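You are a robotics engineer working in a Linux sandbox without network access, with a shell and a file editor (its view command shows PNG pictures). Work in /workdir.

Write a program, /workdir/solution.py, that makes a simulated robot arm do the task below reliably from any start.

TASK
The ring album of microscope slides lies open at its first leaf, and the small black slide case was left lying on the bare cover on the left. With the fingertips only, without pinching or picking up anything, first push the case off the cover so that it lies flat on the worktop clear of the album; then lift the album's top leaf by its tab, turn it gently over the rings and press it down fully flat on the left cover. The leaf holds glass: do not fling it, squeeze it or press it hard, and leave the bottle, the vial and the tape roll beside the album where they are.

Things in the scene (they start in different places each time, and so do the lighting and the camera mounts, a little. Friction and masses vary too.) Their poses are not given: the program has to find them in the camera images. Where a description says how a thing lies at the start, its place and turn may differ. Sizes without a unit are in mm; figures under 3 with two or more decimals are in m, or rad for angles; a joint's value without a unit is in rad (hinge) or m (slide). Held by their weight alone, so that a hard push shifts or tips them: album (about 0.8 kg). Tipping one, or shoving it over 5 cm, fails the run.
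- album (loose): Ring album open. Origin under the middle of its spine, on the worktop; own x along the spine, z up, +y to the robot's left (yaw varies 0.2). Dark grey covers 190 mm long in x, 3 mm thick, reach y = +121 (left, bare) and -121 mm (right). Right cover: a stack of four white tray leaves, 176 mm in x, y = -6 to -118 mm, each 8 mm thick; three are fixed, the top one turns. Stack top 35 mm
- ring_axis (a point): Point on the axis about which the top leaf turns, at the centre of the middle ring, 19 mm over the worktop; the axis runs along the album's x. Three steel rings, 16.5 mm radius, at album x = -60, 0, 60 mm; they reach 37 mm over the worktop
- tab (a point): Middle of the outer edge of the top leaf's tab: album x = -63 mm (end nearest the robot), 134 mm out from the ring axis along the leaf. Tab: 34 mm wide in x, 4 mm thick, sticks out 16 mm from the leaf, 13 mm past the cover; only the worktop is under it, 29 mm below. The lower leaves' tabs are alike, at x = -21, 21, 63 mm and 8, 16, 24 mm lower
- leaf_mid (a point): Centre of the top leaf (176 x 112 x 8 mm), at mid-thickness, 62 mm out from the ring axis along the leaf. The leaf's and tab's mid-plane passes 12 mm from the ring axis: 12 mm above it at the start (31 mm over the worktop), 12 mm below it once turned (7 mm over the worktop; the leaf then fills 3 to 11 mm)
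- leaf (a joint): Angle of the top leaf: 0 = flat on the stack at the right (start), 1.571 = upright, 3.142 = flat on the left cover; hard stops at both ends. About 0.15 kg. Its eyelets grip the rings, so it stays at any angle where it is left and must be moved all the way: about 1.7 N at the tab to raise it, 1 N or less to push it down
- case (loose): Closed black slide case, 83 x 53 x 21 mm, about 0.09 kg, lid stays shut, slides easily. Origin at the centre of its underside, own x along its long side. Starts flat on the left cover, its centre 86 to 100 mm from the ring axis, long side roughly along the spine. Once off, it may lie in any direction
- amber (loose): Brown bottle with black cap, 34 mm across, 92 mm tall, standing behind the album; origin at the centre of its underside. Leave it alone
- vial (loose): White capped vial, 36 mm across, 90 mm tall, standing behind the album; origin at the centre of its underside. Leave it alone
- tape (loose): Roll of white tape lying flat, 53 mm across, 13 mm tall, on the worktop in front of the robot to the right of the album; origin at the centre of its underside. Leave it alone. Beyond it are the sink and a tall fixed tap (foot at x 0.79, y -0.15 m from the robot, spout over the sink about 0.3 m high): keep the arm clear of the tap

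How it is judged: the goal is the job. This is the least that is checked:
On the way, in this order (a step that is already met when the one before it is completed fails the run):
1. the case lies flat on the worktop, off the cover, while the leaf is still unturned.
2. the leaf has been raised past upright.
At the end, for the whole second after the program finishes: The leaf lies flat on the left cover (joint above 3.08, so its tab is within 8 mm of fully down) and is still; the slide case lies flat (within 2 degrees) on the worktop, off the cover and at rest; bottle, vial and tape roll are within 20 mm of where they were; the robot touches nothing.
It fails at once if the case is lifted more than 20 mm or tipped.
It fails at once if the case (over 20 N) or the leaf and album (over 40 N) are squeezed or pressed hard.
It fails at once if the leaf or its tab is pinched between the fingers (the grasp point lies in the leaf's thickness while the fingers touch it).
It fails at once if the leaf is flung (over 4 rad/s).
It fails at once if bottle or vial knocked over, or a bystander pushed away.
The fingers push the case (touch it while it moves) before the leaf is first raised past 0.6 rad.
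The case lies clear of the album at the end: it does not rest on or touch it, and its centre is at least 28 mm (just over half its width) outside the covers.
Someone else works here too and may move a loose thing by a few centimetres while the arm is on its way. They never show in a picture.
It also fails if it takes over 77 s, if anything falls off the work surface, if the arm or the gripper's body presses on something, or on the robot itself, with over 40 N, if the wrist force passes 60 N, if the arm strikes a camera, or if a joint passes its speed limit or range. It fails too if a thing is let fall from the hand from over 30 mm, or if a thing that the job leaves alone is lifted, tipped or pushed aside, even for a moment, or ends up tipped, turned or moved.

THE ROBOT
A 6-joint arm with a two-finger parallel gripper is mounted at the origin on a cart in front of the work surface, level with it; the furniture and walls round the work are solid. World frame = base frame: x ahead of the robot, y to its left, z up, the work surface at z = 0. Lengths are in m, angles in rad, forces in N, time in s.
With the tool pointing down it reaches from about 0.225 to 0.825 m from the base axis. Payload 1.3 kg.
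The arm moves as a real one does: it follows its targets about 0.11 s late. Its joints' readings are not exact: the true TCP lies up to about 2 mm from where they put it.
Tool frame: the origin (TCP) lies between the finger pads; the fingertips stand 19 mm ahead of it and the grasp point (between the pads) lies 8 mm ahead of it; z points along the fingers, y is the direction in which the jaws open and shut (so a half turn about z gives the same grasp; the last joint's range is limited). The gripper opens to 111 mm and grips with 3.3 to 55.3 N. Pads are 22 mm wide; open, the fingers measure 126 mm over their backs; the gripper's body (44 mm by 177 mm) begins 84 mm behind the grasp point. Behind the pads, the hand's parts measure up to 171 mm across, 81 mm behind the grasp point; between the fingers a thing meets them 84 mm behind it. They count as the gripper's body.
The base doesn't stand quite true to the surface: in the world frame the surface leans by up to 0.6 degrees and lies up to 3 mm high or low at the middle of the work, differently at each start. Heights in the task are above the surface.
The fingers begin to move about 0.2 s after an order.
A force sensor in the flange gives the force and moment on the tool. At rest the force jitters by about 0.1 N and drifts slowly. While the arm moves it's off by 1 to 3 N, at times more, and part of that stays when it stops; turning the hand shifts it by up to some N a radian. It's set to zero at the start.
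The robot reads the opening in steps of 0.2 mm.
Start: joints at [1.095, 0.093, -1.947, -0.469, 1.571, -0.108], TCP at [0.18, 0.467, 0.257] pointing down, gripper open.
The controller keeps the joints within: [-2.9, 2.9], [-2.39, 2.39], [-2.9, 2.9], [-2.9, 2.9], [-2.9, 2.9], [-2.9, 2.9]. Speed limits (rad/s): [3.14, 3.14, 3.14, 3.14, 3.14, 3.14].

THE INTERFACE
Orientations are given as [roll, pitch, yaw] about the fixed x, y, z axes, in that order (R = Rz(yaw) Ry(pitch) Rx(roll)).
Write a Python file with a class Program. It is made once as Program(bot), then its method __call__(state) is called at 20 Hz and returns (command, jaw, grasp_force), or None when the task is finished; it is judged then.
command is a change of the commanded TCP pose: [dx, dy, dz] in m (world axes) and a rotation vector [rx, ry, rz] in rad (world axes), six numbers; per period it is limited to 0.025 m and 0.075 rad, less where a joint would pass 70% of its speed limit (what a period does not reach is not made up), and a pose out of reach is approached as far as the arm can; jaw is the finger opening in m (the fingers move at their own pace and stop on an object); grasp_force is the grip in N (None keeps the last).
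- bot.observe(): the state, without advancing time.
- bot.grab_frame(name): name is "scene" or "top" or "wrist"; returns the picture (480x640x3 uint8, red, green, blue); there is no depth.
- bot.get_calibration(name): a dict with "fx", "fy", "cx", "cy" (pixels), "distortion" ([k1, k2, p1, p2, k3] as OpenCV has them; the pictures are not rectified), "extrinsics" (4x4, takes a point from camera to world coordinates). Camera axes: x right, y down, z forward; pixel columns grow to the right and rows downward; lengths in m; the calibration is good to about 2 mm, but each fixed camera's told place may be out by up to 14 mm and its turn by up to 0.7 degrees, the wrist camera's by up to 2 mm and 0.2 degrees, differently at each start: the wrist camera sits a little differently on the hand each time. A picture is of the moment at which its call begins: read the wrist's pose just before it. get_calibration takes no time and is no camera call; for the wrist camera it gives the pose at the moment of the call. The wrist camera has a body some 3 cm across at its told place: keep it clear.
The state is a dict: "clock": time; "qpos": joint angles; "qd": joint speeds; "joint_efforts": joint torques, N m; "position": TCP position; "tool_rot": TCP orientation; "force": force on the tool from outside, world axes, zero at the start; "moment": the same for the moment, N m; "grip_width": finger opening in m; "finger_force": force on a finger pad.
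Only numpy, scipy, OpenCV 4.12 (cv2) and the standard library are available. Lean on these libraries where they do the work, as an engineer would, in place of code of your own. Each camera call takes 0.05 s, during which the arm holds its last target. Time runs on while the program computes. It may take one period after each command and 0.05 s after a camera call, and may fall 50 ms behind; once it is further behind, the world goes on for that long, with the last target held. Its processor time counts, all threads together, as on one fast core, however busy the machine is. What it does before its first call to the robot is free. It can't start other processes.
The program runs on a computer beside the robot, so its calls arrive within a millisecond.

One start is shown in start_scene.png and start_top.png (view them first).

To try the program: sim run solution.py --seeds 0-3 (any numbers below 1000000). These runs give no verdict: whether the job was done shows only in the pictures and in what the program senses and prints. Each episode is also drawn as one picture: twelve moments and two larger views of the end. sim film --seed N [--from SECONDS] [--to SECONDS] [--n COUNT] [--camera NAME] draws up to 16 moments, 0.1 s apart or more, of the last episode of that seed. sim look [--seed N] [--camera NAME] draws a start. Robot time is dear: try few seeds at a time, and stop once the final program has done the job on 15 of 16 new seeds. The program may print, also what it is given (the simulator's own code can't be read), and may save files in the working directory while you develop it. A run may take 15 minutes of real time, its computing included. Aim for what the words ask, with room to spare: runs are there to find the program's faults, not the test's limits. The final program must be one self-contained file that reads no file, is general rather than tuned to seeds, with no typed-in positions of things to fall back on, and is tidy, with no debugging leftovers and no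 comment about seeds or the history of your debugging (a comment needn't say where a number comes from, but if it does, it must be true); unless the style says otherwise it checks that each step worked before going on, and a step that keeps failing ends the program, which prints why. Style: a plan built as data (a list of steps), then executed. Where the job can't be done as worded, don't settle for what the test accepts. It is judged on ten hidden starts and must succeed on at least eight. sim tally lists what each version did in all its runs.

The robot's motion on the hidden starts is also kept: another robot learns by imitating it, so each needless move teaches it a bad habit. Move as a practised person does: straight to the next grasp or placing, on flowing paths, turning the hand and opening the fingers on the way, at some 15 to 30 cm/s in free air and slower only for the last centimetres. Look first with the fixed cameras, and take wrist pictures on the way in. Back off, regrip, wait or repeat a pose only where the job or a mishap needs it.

View /workdir/start_scene.png

View /workdir/start_top.png

```bash
cd /workdir; ls -la; sim --help; sim run --help; sim look --help; sim film --help; nproc; python3 -c "import cv2,scipy,numpy;print(cv2.__version__,scipy.__version__,numpy.__version__)"
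```

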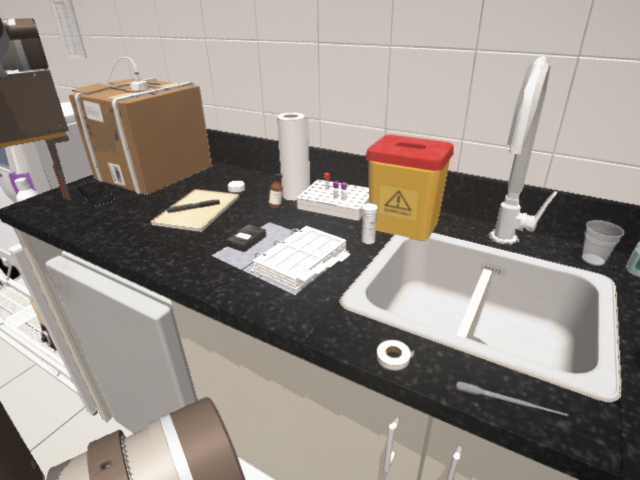

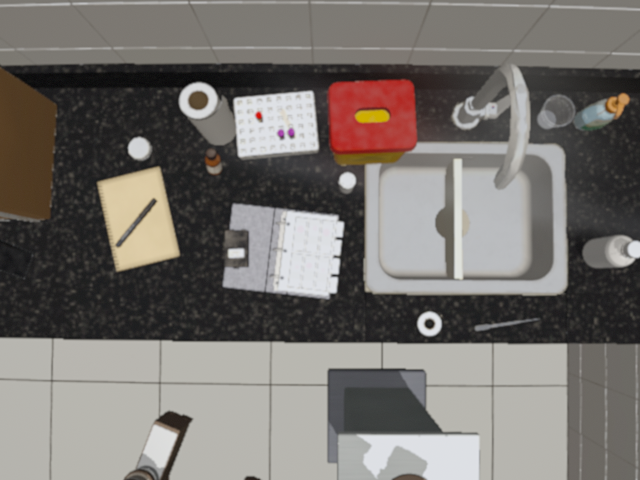

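```text
total 784
drwxr-xr-x  3 agent agent   4096 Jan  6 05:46 .
drwxr-xr-x 23 root  root    4096 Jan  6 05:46 ..
drwxr-xr-x  2 agent agent   4096 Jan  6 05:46 pics
-rw-r--r--  1 agent agent 439730 Jan  1  1970 start_scene.png
-rw-r--r--  1 agent agent 347791 Jan  1  1970 start_top.png
usage: sim [-h] {run,look,film,tally} ...

positional arguments:
  {run,look,film,tally}

options:
  -h, --help            show this help message and exit
usage: sim run [-h] [--seeds SEEDS] [--film] program

positional arguments:
  program

options:
  -h, --help     show this help message and exit
  --seeds SEEDS
  --film
usage: sim look [-h] [--seed SEED] [--camera CAMERA]

options:
  -h, --help       show this help message and exit
  --seed SEED
  --camera CAMERA
usage: sim film [-h] [--seed SEED] [--from START] [--to STOP] [--n N]
                [--camera CAMERA]

options:
  -h, --help       show this help message and exit
  --seed SEED
  --from START
  --to STOP
  --n N
  --camera CAMERA
4
4.12.0 1.16.1 2.3.5
```

```bash
cd /workdir; mkdir -p dev data; cat > dev/cap.py <<'E'
import numpy as np, cv2, pickle, time
class Program:
    def __init__(s,bot):
        s.bot=bot
        d={}
        for n in ("top","scene","wrist"):
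            d[n]=(bot.get_calibration(n),bot.grab_frame(n))
        d['state']=bot.observe()
        print(d['state'])
        for n in ("top","scene","wrist"): print(n,d[n][0])
        pickle.dump(d,open('/workdir/data/start_%d.pkl'%(time.time()*1000),'wb'))
    def __call__(s,st): return None
E
sim run dev/cap.py --seeds 0-1; ls data pics; sim look --seed 2 --camera wrist; sim look --seed 2
```

```text
seed 0: ran (1.45 s)
  peaks (forces smoothed over 0.04 s; joint_speed as a share of its limit): {'wrist_N': 1.81, 'joint_speed': 0.02}
  printed:
    {'clock': 0.15, 'qpos': array([ 1.09588165,  0.10387579, -1.95369086, -0.45983945,  1.57412223,
           -0.10759355]), 'qd': array([ 0.00438454, -0.03254568,  0.04005296, -0.05054651, -0.00172478,
            0.00050025]), 'joint_efforts': array([-8.19549767e-03, -1.07351602e+01,  8.05721494e+00, -1.83026538e+00,
            1.68540001e-03, -5.46683295e-03]), 'position': array([0.17721829, 0.4636005 , 0.2476031 ]), 'tool_rot': array([-3.13539334,  0.02641795,  1.2035123 ]), 'force': array([-0.0686073 ,  0.47651275,  0.44455946]), 'moment': array([ 0.01404559, -0.00182134,  0.00427191]), 'finger_force': 0.0, 'grip_width': 0.1111}
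    top {'fx': 609.5851128010878, 'fy': 609.5851128010878, 'cx': 322.7295749362061, 'cy': 240.07892594881613, 'distortion': array([-0.07007561,  0.        ,  0.        ,  0.        ,  0.        ]), 'extrinsics': array([[-0.00299749, -0.9989136 ,  0.04650413,  0.52338145],
           [-0.9999842 ,  0.00321534,  0.0046105 ,  0.19897481],
           [-0.00475502, -0.04648958, -0.99890746,  1.37115438],
           [ 0.        ,  0.        ,  0.        ,  1.        ]])}
    scene {'fx': 408.26081445253374, 'fy': 408.26081445253374, 'cx': 326.17545819095494, 'cy': 237.5544705567096, 'distortion': array([-0.0361811,  0.       ,  0.       ,  0.       ,  0.       ]), 'extrinsics': array([[ 0.51838668, -0.45164805,  0.72614688, -0.04946197],
           [-0.85423266, -0.23425232,  0.46412543, -0.21801772],
           [-0.03951975, -0.86089482, -0.50724579,  0.47868854],
           [ 0.        ,  0.        ,  0.        ,  1.        ]])}
    wrist {'fx': 354.1958824011743, 'fy': 354.1958824011743, 'cx': 320.0797169464291, 'cy': 245.07602068522164, 'distortion': array([-0.04099105,  0.        ,  0.        ,  0.        ,  0.        ]), 'extrinsics': array([[ 0.93273186, -0.34355529, -0.10945792,  0.19438191],
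           [-0.36051906, -0.89372909, -0.2669725 ,  0.53839235],
           [-0.00610592,  0.28847542, -0.95746783,  0.38991836],
           [ 0.        ,  0.        ,  0.        ,  1.        ]])}
seed 1: ran (1.45 s)
  peaks (forces smoothed over 0.04 s; joint_speed as a share of its limit): {'wrist_N': 1.81, 'joint_speed': 0.02}
  printed:
    {'clock': 0.15, 'qpos': array([ 1.09969379,  0.10385174, -1.95369525, -0.45977232,  1.5763643 ,
           -0.10759867]), 'qd': array([ 0.00349055, -0.03092442,  0.03888594, -0.05079034,  0.00902492,
           -0.00117461]), 'joint_efforts': array([-9.25731222e-02, -1.06622577e+01,  8.07640035e+00, -1.84388342e+00,
            3.12893471e-04, -2.79444777e-04]), 'position': array([0.17503291, 0.46446639, 0.24760478]), 'tool_rot': array([-3.13315904,  0.02622435,  1.20732794]), 'force': array([-0.25435348,  0.74139397,  0.52070116]), 'moment': array([ 0.01502203, -0.00375006,  0.01132886]), 'finger_force': 0.0, 'grip_width': 0.1111}
    top {'fx': 609.5851128010878, 'fy': 609.5851128010878, 'cx': 322.7295749362061, 'cy': 240.07892594881613, 'distortion': array([-0.07007561,  0.        ,  0.        ,  0.        ,  0.        ]), 'extrinsics': array([[-0.01901639, -0.99971337,  0.01454504,  0.52426663],
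           [-0.99981797,  0.01899181, -0.00182681,  0.19967907],
           [ 0.00155005, -0.01457713, -0.99989255,  1.35785525],
           [ 0.        ,  0.        ,  0.        ,  1.        ]])}
    scene {'fx': 408.26081445253374, 'fy': 408.26081445253374, 'cx': 326.17545819095494, 'cy': 237.5544705567096, 'distortion': array([-0.0361811,  0.       ,  0.       ,  0.       ,  0.       ]), 'extrinsics': array([[ 0.53118743, -0.43574988,  0.7266099 , -0.02597556],
           [-0.84719353, -0.26290018,  0.46167804, -0.19436574],
           [-0.01015028, -0.86081678, -0.50881376,  0.47820355],
           [ 0.        ,  0.        ,  0.        ,  1.        ]])}
    wrist {'fx': 354.1958824011743, 'fy': 354.1958824011743, 'cx': 320.0797169464291, 'cy': 245.07602068522164, 'distortion': array([-0.04099105,  0.        ,  0.        ,  0.        ,  0.        ]), 'extrinsics': array([[ 0.93401408, -0.33974445, -0.11041468,  0.19227763],
           [-0.3571385 , -0.89526568, -0.26636714,  0.53917004],
           [-0.00835371,  0.288224  , -0.95752658,  0.3899737 ],
           [ 0.        ,  0.        ,  0.        ,  1.        ]])}
2 run
data:
start_1799214424496.pkl
start_1799214424604.pkl

pics:
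picture: /workdir/pics/look_1.png
picture: /workdir/pics/look_2.png
```

View /workdir/pics/look_1.png

View /workdir/pics/look_2.png

```bash
cd /workdir; for i in 3 4 5 6 7 8 9 10 11 12 13 14; do sim look --seed $i --camera top; done; python3 -c "
import cv2,numpy as np
ims=[cv2.imread('pics/look_%d.png'%i) for i in range(3,15)]
print(ims[0].shape)
c=[cv2.resize(i[110:350,130:450],None,fx=1.5,fy=1.5,interpolation=cv2.INTER_CUBIC) for i in ims]
cv2.imwrite('pics/m.png',np.vstack([np.hstack(c[k:k+4]) for k in (0,4,8)]))"
```

View /workdir/pics/m.png

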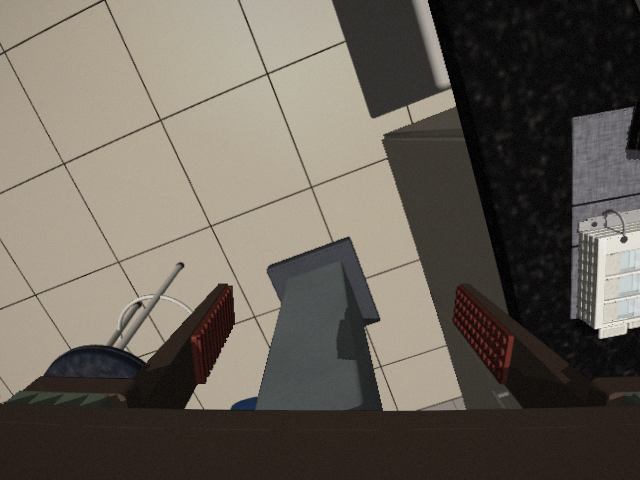

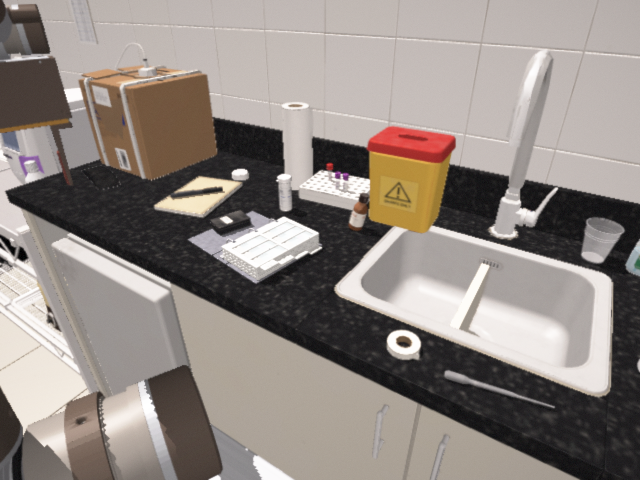

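```text
picture: /workdir/pics/look_3.png
picture: /workdir/pics/look_4.png
picture: /workdir/pics/look_5.png
picture: /workdir/pics/look_6.png
picture: /workdir/pics/look_7.png
picture: /workdir/pics/look_8.png
picture: /workdir/pics/look_9.png
picture: /workdir/pics/look_10.png
picture: /workdir/pics/look_11.png
picture: /workdir/pics/look_12.png
picture: /workdir/pics/look_13.png
picture: /workdir/pics/look_14.png
(480, 640, 3)
```

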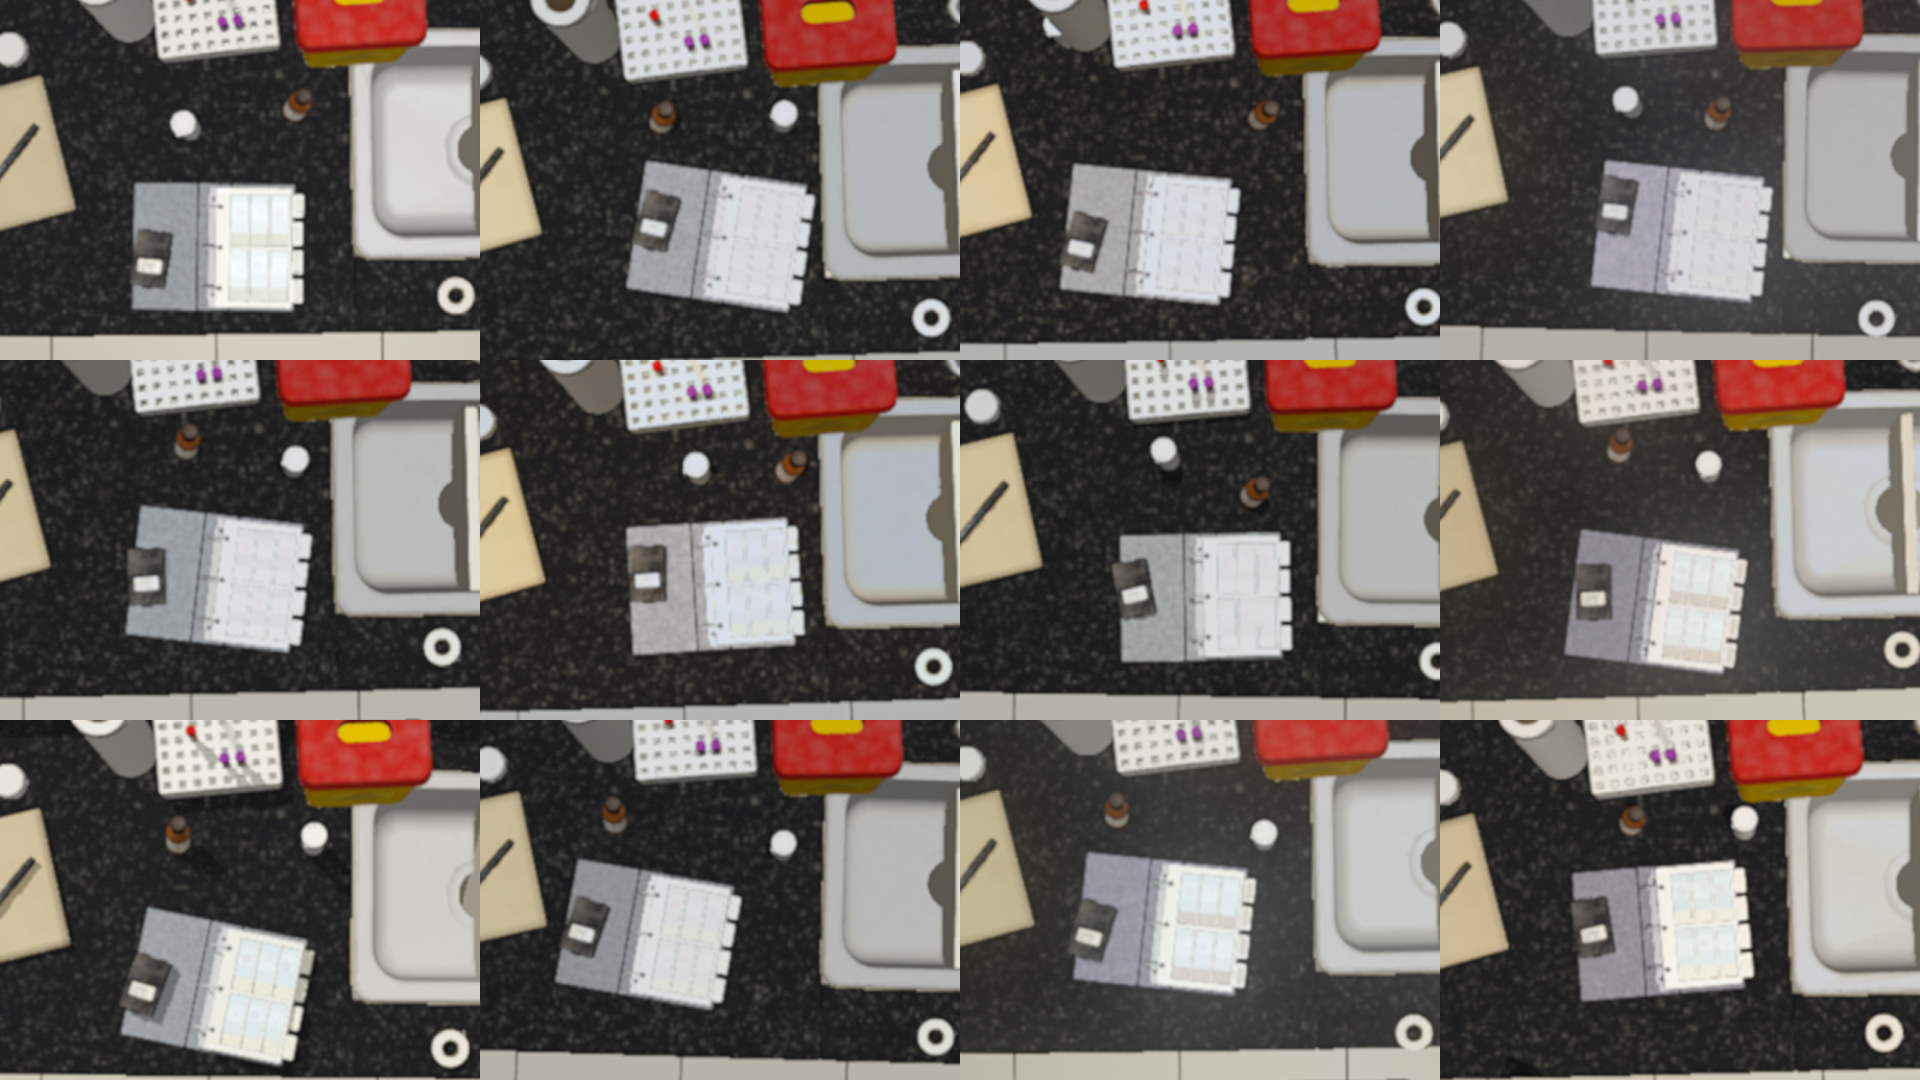

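```bash
cd /workdir; cat > dev/explore.py <<'E'
import numpy as np, cv2, pickle, time
from scipy.spatial.transform import Rotation as Ro
def ori(yaw,tilt=0):
    return Ro.from_euler('z',yaw)*Ro.from_euler('y',-tilt)*Ro.from_euler('x',np.pi)
class Program:
    def __init__(s,bot):
        s.bot=bot; s.g=s.run(); s.log=[]; s.pics=[]
        st=bot.observe(); print(st)
        s.p=st['position'].copy(); s.R=Ro.from_euler('xyz',st['tool_rot']); s.jaw=0.111
    def snap(s,n):
        st=s.bot.observe(); c=s.bot.get_calibration(n); s.pics.append((n,st,c,s.bot.grab_frame(n)))
    def mv(s,p,R,T,snaps=()):
        p0,R0=s.p.copy(),s.R; rv=(R*R0.inv()).as_rotvec(); n=int(T*20)
        for i in range(1,n+1):
            t=i/n; a=t**3*(10-15*t+6*t*t)
            q=p0+a*(np.array(p)-p0); Q=Ro.from_rotvec(a*rv)*R0
            c=np.r_[q-s.p,(Q*s.R.inv()).as_rotvec()]; s.p,s.R=q,Q
            if i in snaps: s.snap('wrist')
            yield c,s.jaw,5
    def run(s):
        s.snap('top'); s.snap('scene')
        s.jaw=0.045
        yield from s.mv([.52,.31,.14],ori(1.5),2.2,(26,32))
        yield from s.mv(s.p,s.R,.6); s.snap('wrist'); s.snap('top')
        yield from s.mv([.52,.31,.08],ori(1.5),.8)
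        yield from s.mv(s.p,s.R,.4); s.snap('wrist')
        s.jaw=0
        yield from s.mv([.48,.11,.09],ori(1.5,.8),2.,(20,))
        yield from s.mv(s.p,s.R,.6); s.snap('wrist'); s.snap('scene'); s.snap('top')
        pickle.dump((s.log,s.pics),open('/workdir/data/ex_%d.pkl'%(time.time()*1000),'wb'))
    def __call__(s,st):
        s.log.append((st,s.p.copy(),s.R.as_rotvec()))
        return next(s.g,None)
E
sim run dev/explore.py --seeds 12; python3 - <<'E'
import pickle,glob,cv2,numpy as np
np.set_printoptions(precision=4,suppress=True,linewidth=200)
log,pics=pickle.load(open(sorted(glob.glob('data/ex_*'))[-1],'rb'))
for st,p,r in log[::3]: print('%.2f'%st['clock'],p,(st['position']-p)*1000,st['force'].round(1),st['qpos'].round(2),st['grip_width'])
w=[p[3][...,::-1] for p in pics if p[0]=='wrist']
cv2.imwrite('pics/m.png',np.vstack([np.hstack(w[:3]),np.hstack(w[3:6])]))
cv2.imwrite('pics/m2.png',np.hstack([p[3][...,::-1] for p in pics[-2:]]))
E
```

View /workdir/pics/m.png

View /workdir/pics/m2.png

```text
seed 12: ran (8.45 s)
  peaks (forces smoothed over 0.04 s; joint_speed as a share of its limit): {'wrist_N': 3.13, 'joint_speed': 0.29}
  printed:
    {'clock': 0.0, 'qpos': array([ 1.09115714,  0.10399496, -1.95389827, -0.45939098,  1.56511684,
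           -0.1075915 ]), 'qd': array([ 8.11755042e-03, -3.79056916e-02,  5.26666310e-02, -6.40180208e-02,
           -1.50123779e-02,  5.40202647e-06]), 'joint_efforts': array([ 7.27880985e-02, -1.06846466e+01,  8.04725041e+00, -1.82851805e+00,
           -1.40030382e-02,  6.21849767e-03]), 'position': array([0.18096709, 0.46176051, 0.24738461]), 'tool_rot': array([3.13892194, 0.02815556, 1.19878972]), 'force': array([0., 0., 0.]), 'moment': array([-0.01307727, -0.0207675 , -0.01461875]), 'finger_force': 0.0, 'grip_width': 0.1111}
seed 12 drawn, picture: /workdir/pics/film_3_12.png
1 run
0.00 [0.181  0.4618 0.2474] [0. 0. 0.] [0. 0. 0.] [ 1.09  0.1  -1.95 -0.46  1.57 -0.11] 0.1111
0.25 [0.1819 0.4613 0.2471] [-1.3559 -0.3    -1.1524] [-0.6 -0.2 -2.3] [ 1.09  0.11 -1.96 -0.46  1.57 -0.11] 0.1111
0.40 [0.1879 0.4587 0.2452] [-7.144   4.0421  2.3198] [-0.5  0.1 -1.8] [ 1.09  0.1  -1.95 -0.46  1.57 -0.12] 0.101202
0.55 [0.2018 0.4524 0.2408] [-15.7855  11.4946  10.6235] [-1.3  0.  -0.2] [ 1.08  0.1  -1.95 -0.48  1.58 -0.14] 0.07817400000000001
0.70 [0.2247 0.4422 0.2335] [-18.1999  12.6631  15.7762] [-0.7  0.8  0.1] [ 1.04  0.1  -1.97 -0.5   1.57 -0.2 ] 0.054338000000000004
0.85 [0.256  0.4282 0.2236] [-24.6289  16.0882  20.9052] [-1.4  1.1  0. ] [ 0.98  0.11 -1.98 -0.53  1.58 -0.28] 0.045450000000000004
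1.00 [0.294  0.4112 0.2116] [-28.7498  18.3456  22.4941] [-2.3  1.1 -0.7] [ 0.91  0.13 -1.99 -0.56  1.58 -0.38] 0.045046
1.15 [0.3361 0.3923 0.1983] [-30.9903  19.7274  23.2439] [-0.1  0.3 -0.5] [ 0.82  0.17 -1.99 -0.6   1.58 -0.5 ] 0.045046
1.30 [0.3792 0.373  0.1846] [-33.6591  17.2578  19.2251] [-0.6 -0.2 -0.7] [ 0.74  0.21 -1.99 -0.64  1.58 -0.62] 0.045046
1.50 [0.4203 0.3546 0.1716] [-24.3747  10.3311  17.5654] [-0.4  0.4 -0.1] [ 0.64  0.27 -1.96 -0.68  1.58 -0.75] 0.045046
1.65 [0.4563 0.3385 0.1602] [-28.2755  14.7966  17.5763] [-0.6 -0.8 -0. ] [ 0.59  0.33 -1.93 -0.69  1.59 -0.85] 0.045046
1.85 [0.4849 0.3257 0.1511] [-19.1988   9.3222  15.259 ] [-0.6 -0.5 -0. ] [ 0.52  0.38 -1.89 -0.71  1.59 -0.94] 0.045046
2.00 [0.5048 0.3168 0.1448] [-17.6369  10.1619  14.2598] [ 0.   0.1 -0.9] [ 0.49  0.42 -1.86 -0.71  1.59 -0.99] 0.045046
2.15 [0.5158 0.3119 0.1413] [-8.1854  3.3457 12.6765] [ 0.4 -0.5 -0.6] [ 0.46  0.45 -1.83 -0.72  1.59 -1.03] 0.045046
2.30 [0.5197 0.3101 0.1401] [-3.8359  3.8963 11.0409] [-0.1 -0.9 -1. ] [ 0.45  0.46 -1.81 -0.72  1.59 -1.05] 0.045046
2.45 [0.52 0.31 0.14] [-1.7117  4.2204 10.223 ] [-0.8 -0.3 -0.7] [ 0.45  0.47 -1.81 -0.72  1.59 -1.06] 0.045046
2.60 [0.52 0.31 0.14] [-1.2141  4.314  10.1277] [-0.3 -0.2 -0.7] [ 0.45  0.47 -1.81 -0.72  1.6  -1.06] 0.045046
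2.75 [0.52 0.31 0.14] [-1.1244  4.4346 10.0849] [-0.5 -0.4 -0.6] [ 0.45  0.47 -1.8  -0.72  1.6  -1.06] 0.045046
2.90 [0.52 0.31 0.14] [-1.0809  4.5206 10.109 ] [-0.3 -0.4 -0.6] [ 0.45  0.47 -1.8  -0.72  1.6  -1.06] 0.045046
3.15 [0.52   0.31   0.1399] [-1.0804  4.5972 10.2337] [-0.4 -0.4 -0.5] [ 0.45  0.47 -1.8  -0.72  1.6  -1.06] 0.045046
3.30 [0.52   0.31   0.1338] [-0.2069  5.0176 15.6251] [-0.7 -0.6 -0.2] [ 0.45  0.47 -1.8  -0.72  1.6  -1.06] 0.045046
3.45 [0.52  0.31  0.117] [ 2.5083  6.2895 25.3093] [-0.2 -0.6  0.9] [ 0.45  0.49 -1.81 -0.75  1.6  -1.06] 0.045046
3.60 [0.52   0.31   0.0965] [ 1.1065  5.6122 24.8132] [-0.3 -0.2 -0.7] [ 0.45  0.52 -1.83 -0.8   1.6  -1.06] 0.045046
3.75 [0.52   0.31   0.0829] [ 0.7126  5.4312 19.4258] [-0.5 -0.2 -0.8] [ 0.45  0.56 -1.84 -0.85  1.6  -1.06] 0.045046
3.90 [0.52 0.31 0.08] [-0.2626  4.9654 12.0602] [-0.4  0.  -1.1] [ 0.45  0.58 -1.85 -0.87  1.6  -1.06] 0.045046
4.05 [0.52 0.31 0.08] [-0.3289  4.9544 10.9265] [-0.7 -0.  -0.3] [ 0.45  0.58 -1.86 -0.88  1.6  -1.06] 0.045046
4.20 [0.52 0.31 0.08] [-0.6937  4.7898 10.5828] [-0.5 -0.1 -0.5] [ 0.45  0.58 -1.86 -0.88  1.6  -1.06] 0.045046
4.40 [0.52 0.31 0.08] [-0.9109  4.7437 10.4016] [-0.  -0.1 -0.5] [ 0.45  0.58 -1.86 -0.88  1.6  -1.06] 0.045046
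4.55 [0.5197 0.3083 0.0801] [-1.0749  6.5304  9.9746] [-0.3 -0.1 -0.4] [ 0.45  0.58 -1.86 -0.88  1.6  -1.06] 0.045046
4.70 [0.5184 0.3019 0.0804] [-2.5538 12.1814  7.2397] [ 0.3  0.1 -0.1] [ 0.44  0.58 -1.87 -0.89  1.61 -1.07] 0.027674
4.85 [0.5159 0.2893 0.081 ] [-4.5412 19.8269  4.8771] [-0.4  0.8 -0.4] [ 0.43  0.57 -1.91 -0.93  1.65 -1.09] 0.004848
5.00 [0.5121 0.2705 0.082 ] [-0.7666 19.3726  5.4925] [ 0.2  0.2 -0.6] [ 0.38  0.55 -1.96 -0.99  1.7  -1.13] 0.000404
5.15 [0.5073 0.2465 0.0832] [ 0.0131 22.7673  5.5979] [-0.8  1.2 -0.5] [ 0.32  0.53 -2.03 -1.07  1.77 -1.18] 0.000404
5.30 [0.5019 0.2194 0.0845] [ 0.759  24.305   5.6383] [-0.8  0.3 -0.9] [ 0.24  0.52 -2.1  -1.14  1.87 -1.25] 0.000404
5.50 [0.4963 0.1914 0.0859] [ 1.5223 22.8541  6.2567] [ 0.3  0.  -1. ] [ 0.15  0.5  -2.17 -1.2   1.99 -1.34] 0.000404
5.65 [0.491  0.165  0.0872] [ 2.0358 20.0785  5.8127] [-0.2  0.2 -1.9] [ 0.06  0.5  -2.23 -1.22  2.1  -1.43] 0.000404
5.80 [0.4865 0.1426 0.0884] [ 2.462  17.0644  6.9681] [-0.3  0.9 -0.2] [-0.03  0.49 -2.26 -1.21  2.21 -1.53] 0.000404
5.95 [0.4832 0.1258 0.0892] [ 1.7435 12.3961  6.964 ] [ 0.3  0.3 -1. ] [-0.1   0.48 -2.28 -1.16  2.29 -1.62] 0.000404
6.10 [0.4811 0.1153 0.0897] [0.829  8.1582 7.1929] [-0.   0.   0.2] [-0.15  0.48 -2.29 -1.12  2.34 -1.69] 0.000404
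6.25 [0.4802 0.1108 0.09  ] [-0.138   4.7697  7.6426] [-0.7  0.3 -1.1] [-0.18  0.47 -2.29 -1.08  2.37 -1.73] 0.000404
6.40 [0.48 0.11 0.09] [-0.7877  3.8013  8.9517] [ 0.1  0.1 -1.2] [-0.19  0.47 -2.29 -1.06  2.39 -1.75] 0.000404
6.55 [0.48 0.11 0.09] [-1.0114  4.1676  9.7034] [-0.1  0.2 -1. ] [-0.19  0.47 -2.29 -1.06  2.39 -1.75] 0.000404
6.70 [0.48 0.11 0.09] [-1.0247  4.2699 10.0013] [-0.1  0.1 -0.8] [-0.19  0.47 -2.29 -1.06  2.39 -1.75] 0.000404
6.85 [0.48 0.11 0.09] [-1.0444  4.3661 10.1181] [-0.   0.3 -0.9] [-0.19  0.47 -2.29 -1.06  2.39 -1.75] 0.000404
7.00 [0.48 0.11 0.09] [-1.0595  4.3832 10.1396] [ 0.   0.3 -0.8] [-0.19  0.47 -2.29 -1.06  2.39 -1.75] 0.000404
```

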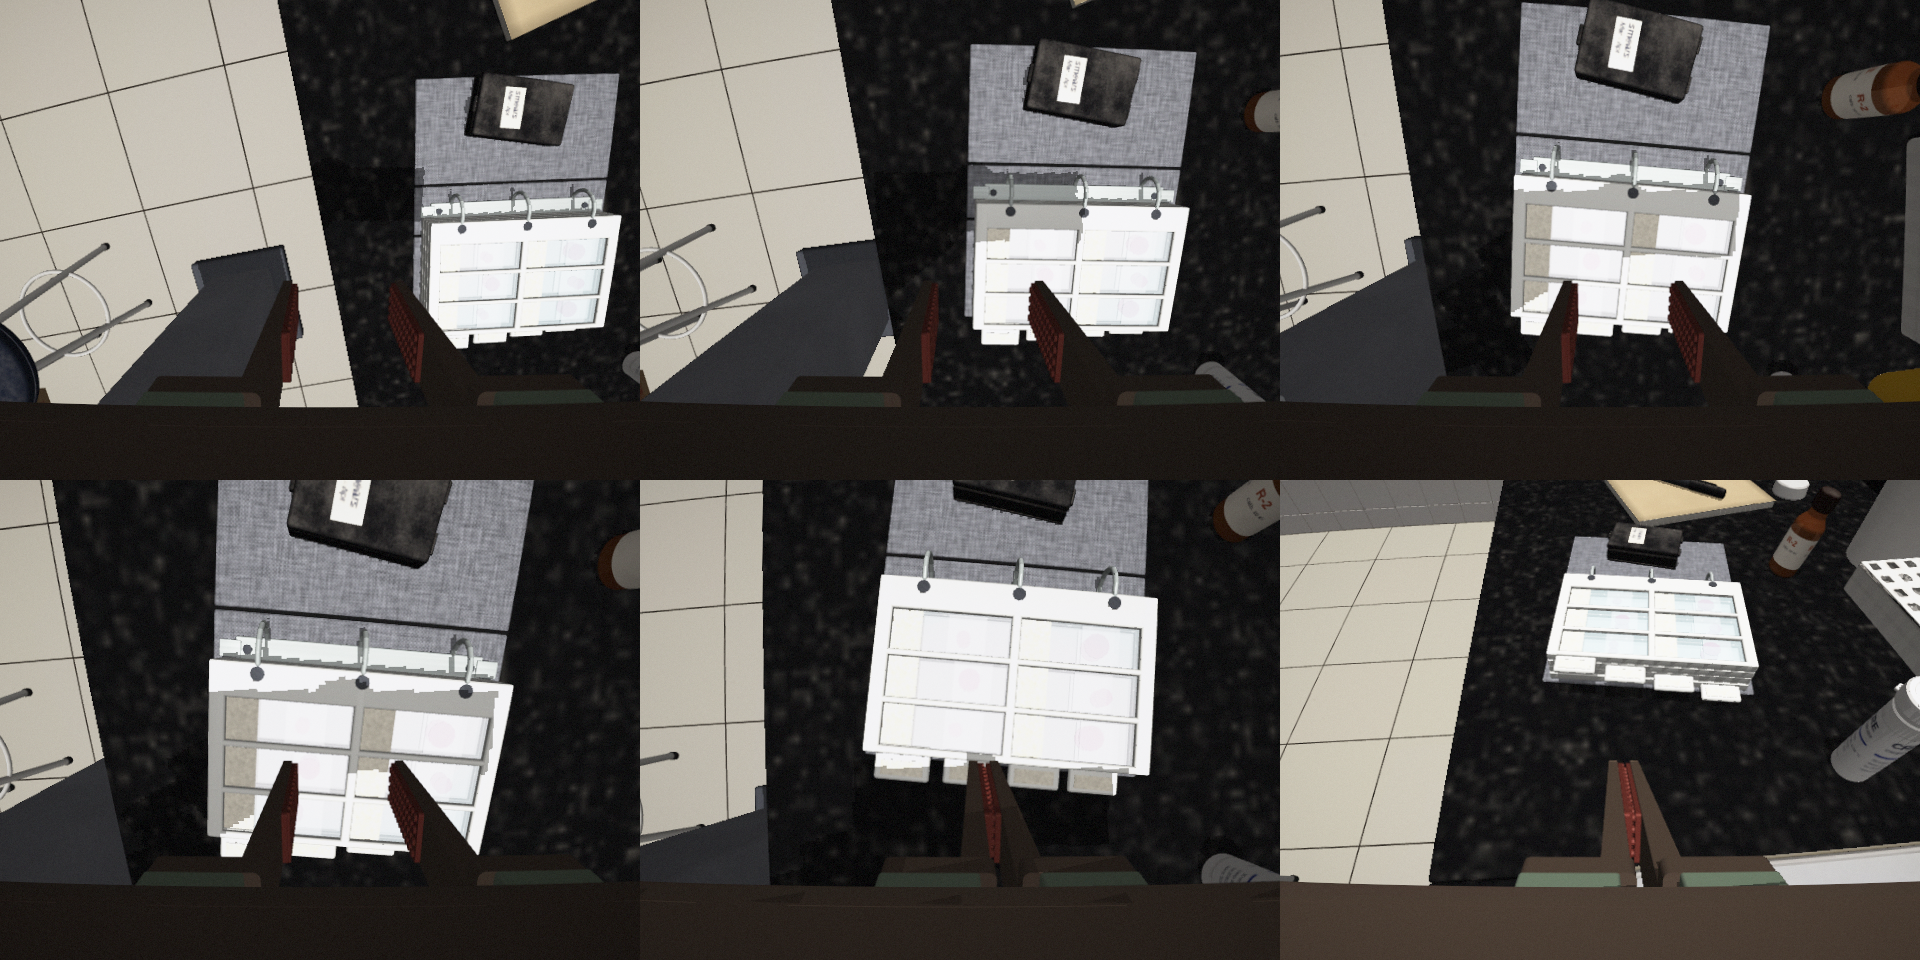

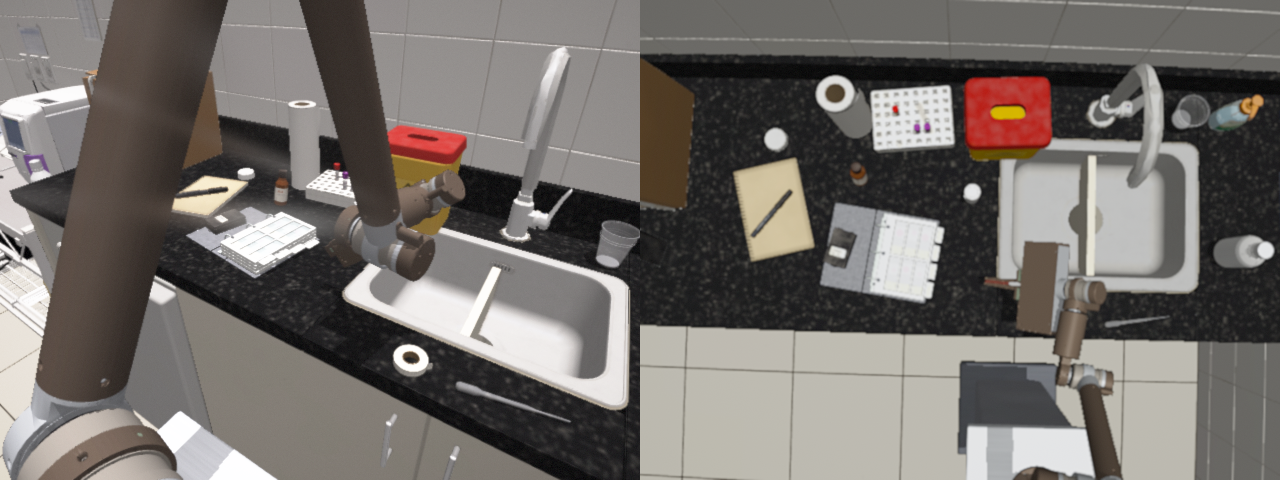

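```bash
cd /workdir; mkdir -p data/top; for i in $(seq 0 59); do f=$(sim look --seed $i --camera top | sed 's/picture: //'); mv $f data/top/$i.png; done; python3 - <<'E'
import cv2,numpy as np
c=[cv2.imread('data/top/%d.png'%i)[110:350,90:410] for i in range(15,60)]
cv2.imwrite('pics/m.png',np.vstack([np.hstack(c[k:k+6]) for k in range(0,42,6)]))
import pickle,glob
log,pics=pickle.load(open(sorted(glob.glob('data/ex_*'))[-1],'rb'))
w=[p for p in pics if p[0]=='wrist']
g=lambda a:(255*(a/255.)**.6).astype(np.uint8)[...,::-1]
a=cv2.resize(g(w[3][3][250:420,230:470]),None,fx=4,fy=4,interpolation=cv2.INTER_CUBIC)
b=cv2.resize(g(w[5][3][250:420,230:470]),None,fx=4,fy=4,interpolation=cv2.INTER_CUBIC)
c=cv2.resize(g(w[1][3][0:170,320:560]),None,fx=4,fy=4,interpolation=cv2.INTER_CUBIC)
d=cv2.resize(g(w[5][3][70:240,250:490]),None,fx=4,fy=4,interpolation=cv2.INTER_CUBIC)
cv2.imwrite('pics/m2.png',np.vstack([np.hstack([a,b]),np.hstack([c,d])]))
from scipy.spatial.transform import Rotation as Ro
np.set_printoptions(precision=4,suppress=True)
for n,st,c,im in w[2:]:
    T=np.eye(4);T[:3,:3]=Ro.from_euler('xyz',st['tool_rot']).as_matrix();T[:3,3]=st['position']
    print(np.linalg.inv(T)@c['extrinsics'],st['tool_rot'])
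E
```

View /workdir/pics/m.png

View /workdir/pics/m2.png

```text
[[-0.0013 -0.9662 -0.2579  0.0724]
 [ 1.     -0.0015  0.0004 -0.0117]
 [-0.0008 -0.2579  0.9662 -0.1464]
 [ 0.      0.      0.      1.    ]] [-3.1391 -0.0278  1.5039]
[[-0.0013 -0.9662 -0.2579  0.0724]
 [ 1.     -0.0015  0.0004 -0.0117]
 [-0.0008 -0.2579  0.9662 -0.1465]
 [ 0.      0.      0.      1.    ]] [-3.1398 -0.0286  1.504 ]
[[-0.0013 -0.9662 -0.2579  0.0724]
 [ 1.     -0.0015  0.0004 -0.0117]
 [-0.0008 -0.2579  0.9662 -0.1464]
 [ 0.      0.      0.      1.    ]] [-3.134  -0.3161  1.5076]
[[-0.0014 -0.9662 -0.2579  0.0724]
 [ 1.     -0.0015  0.0004 -0.0117]
 [-0.0007 -0.2579  0.9662 -0.1464]
 [ 0.      0.      0.      1.    ]] [ 3.1393 -0.828   1.5057]
```

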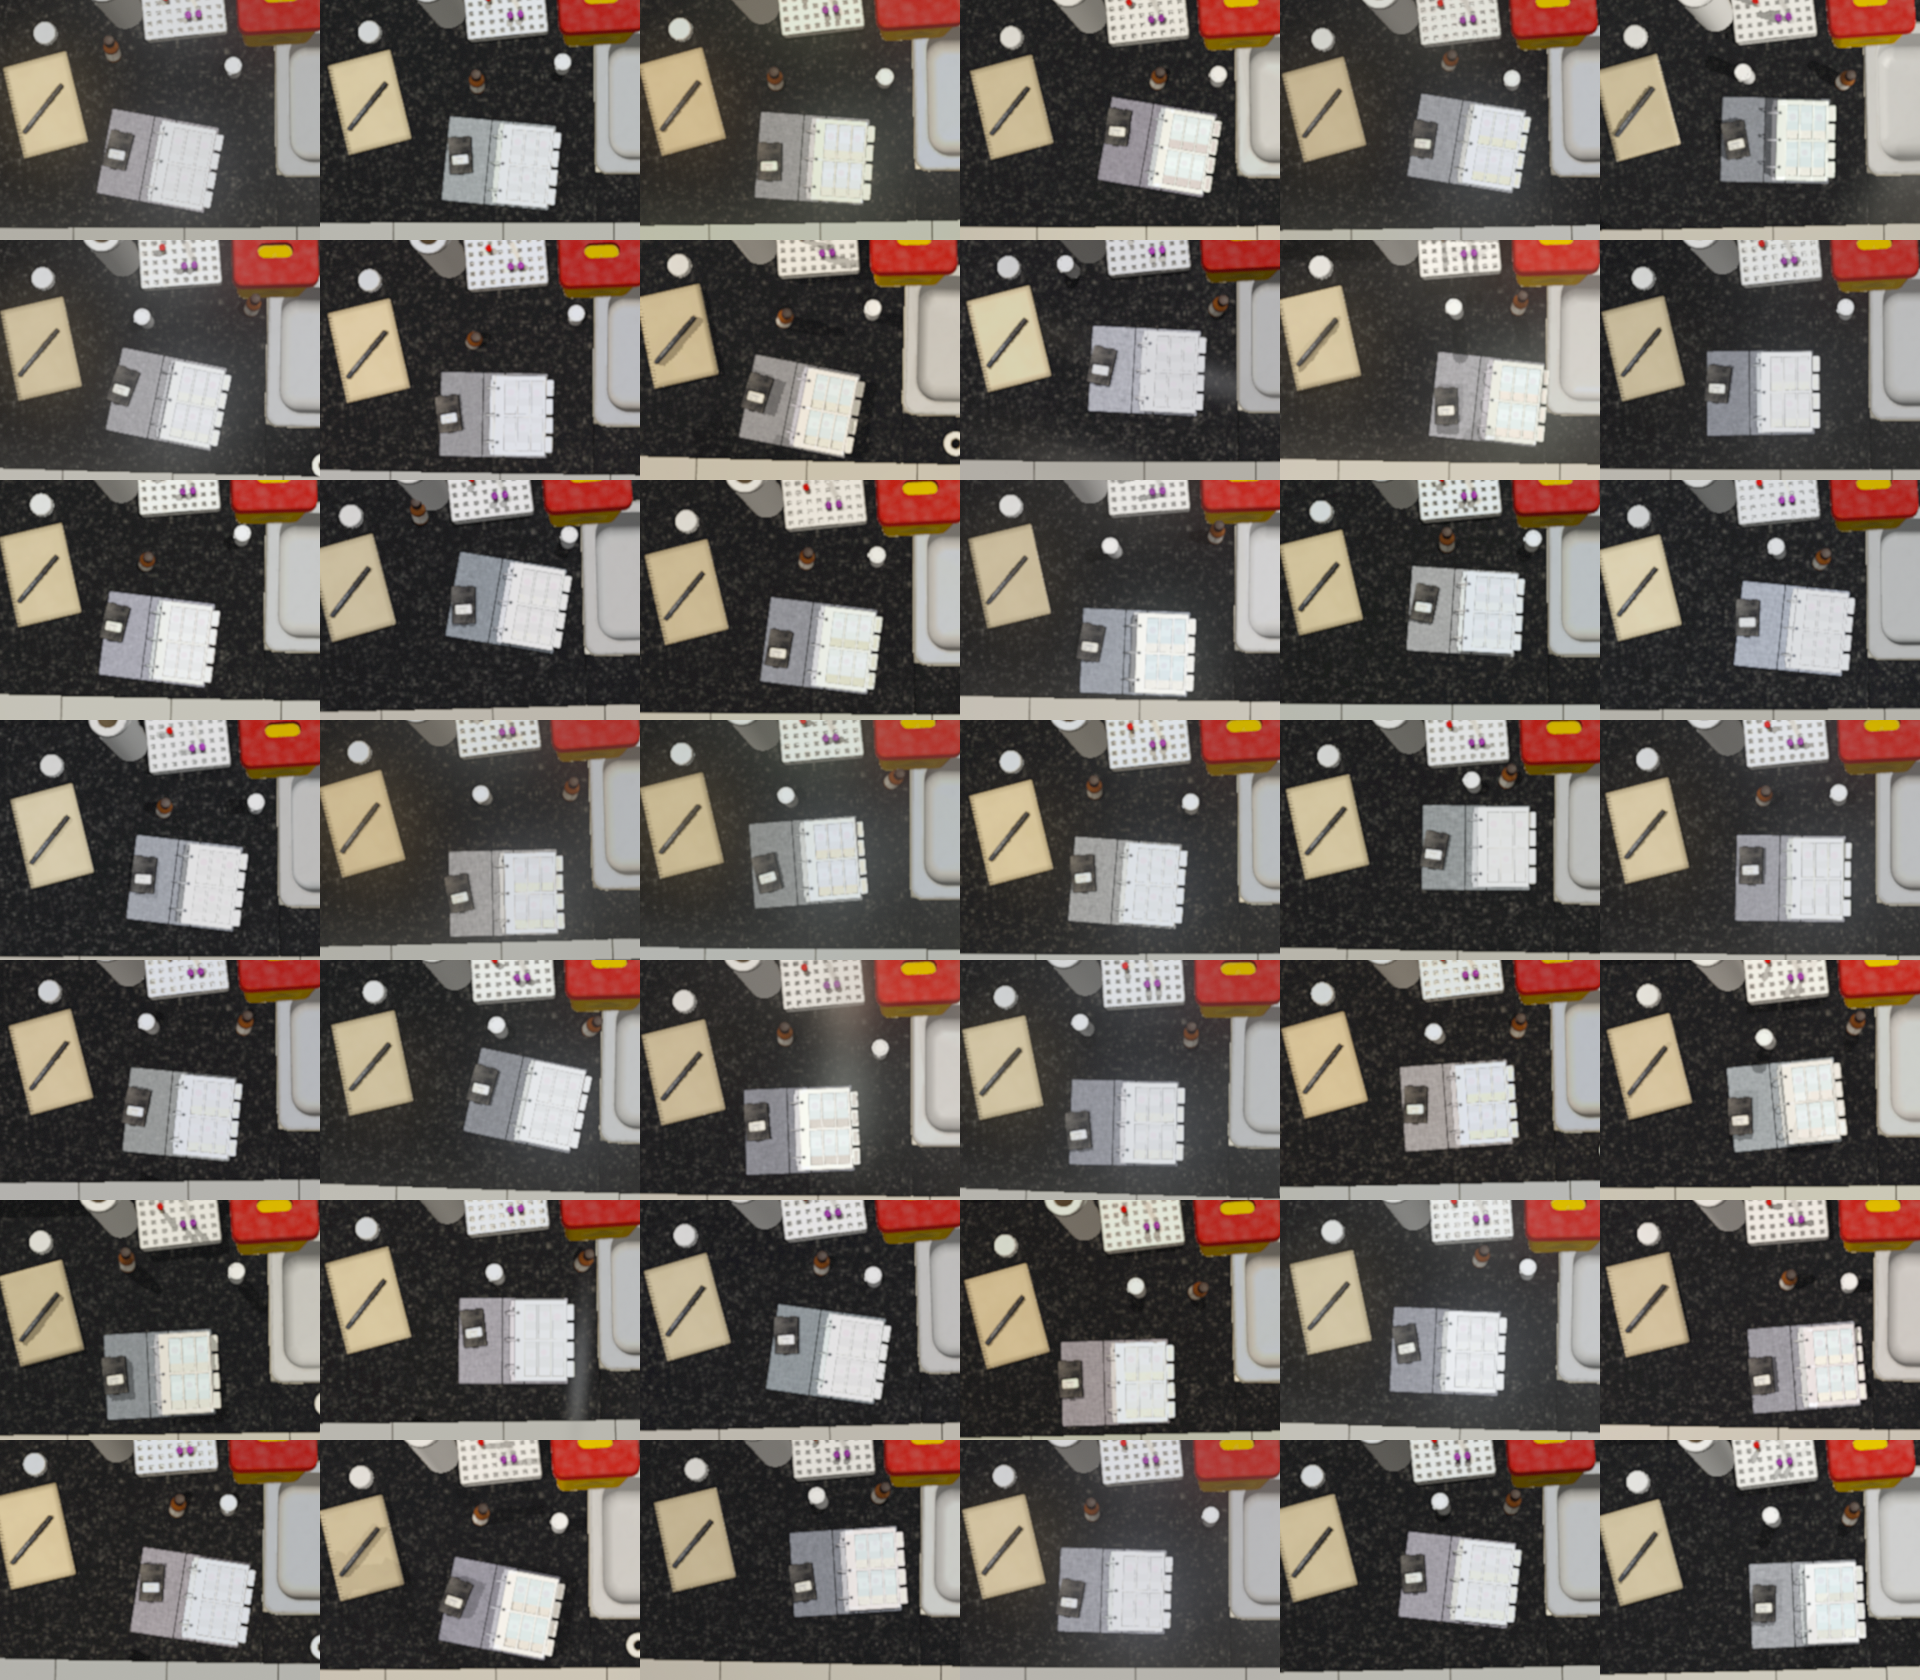

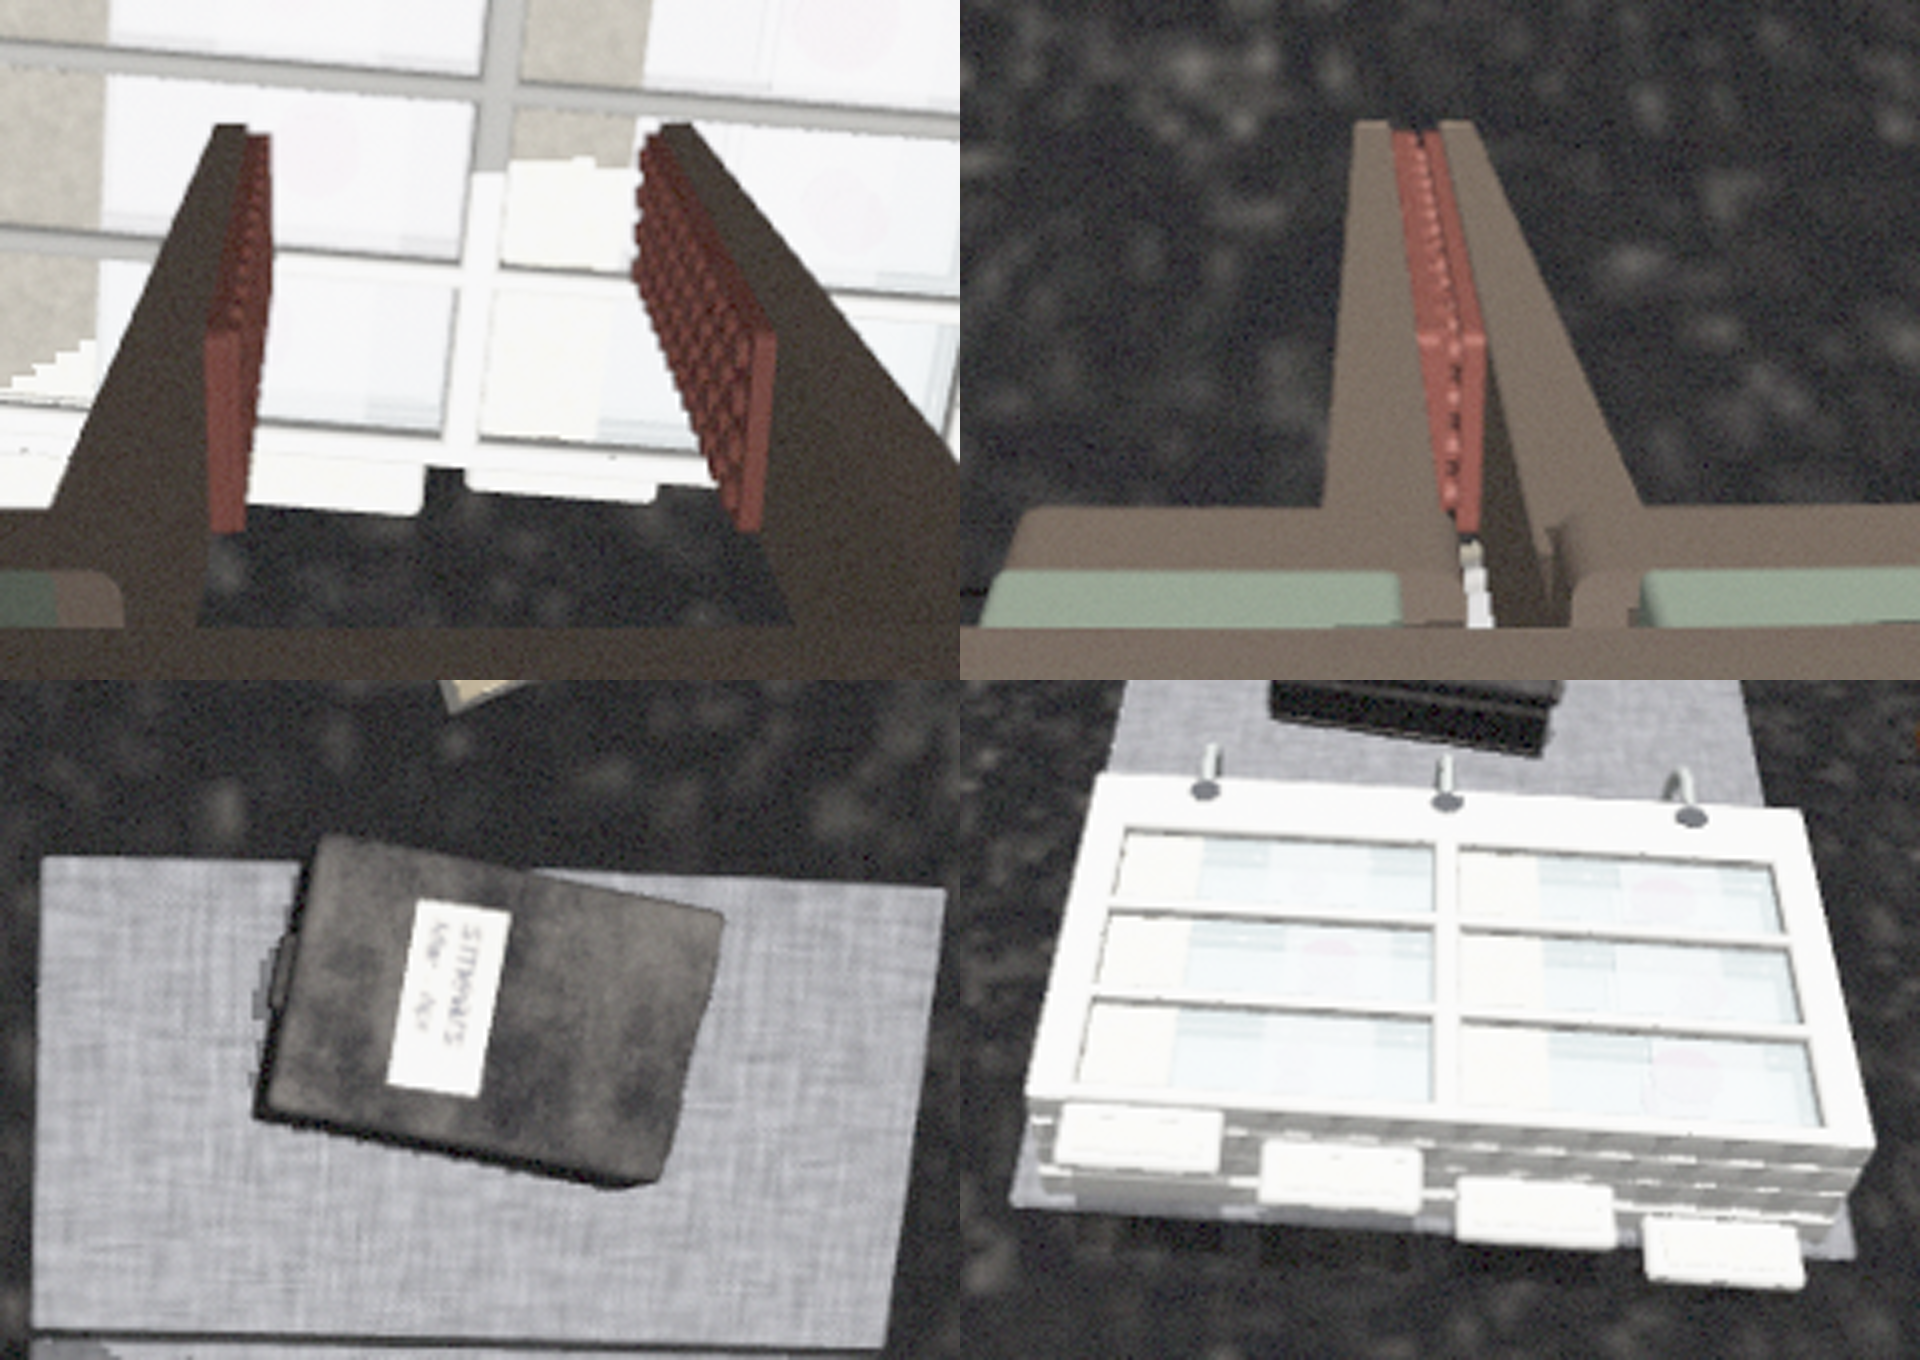

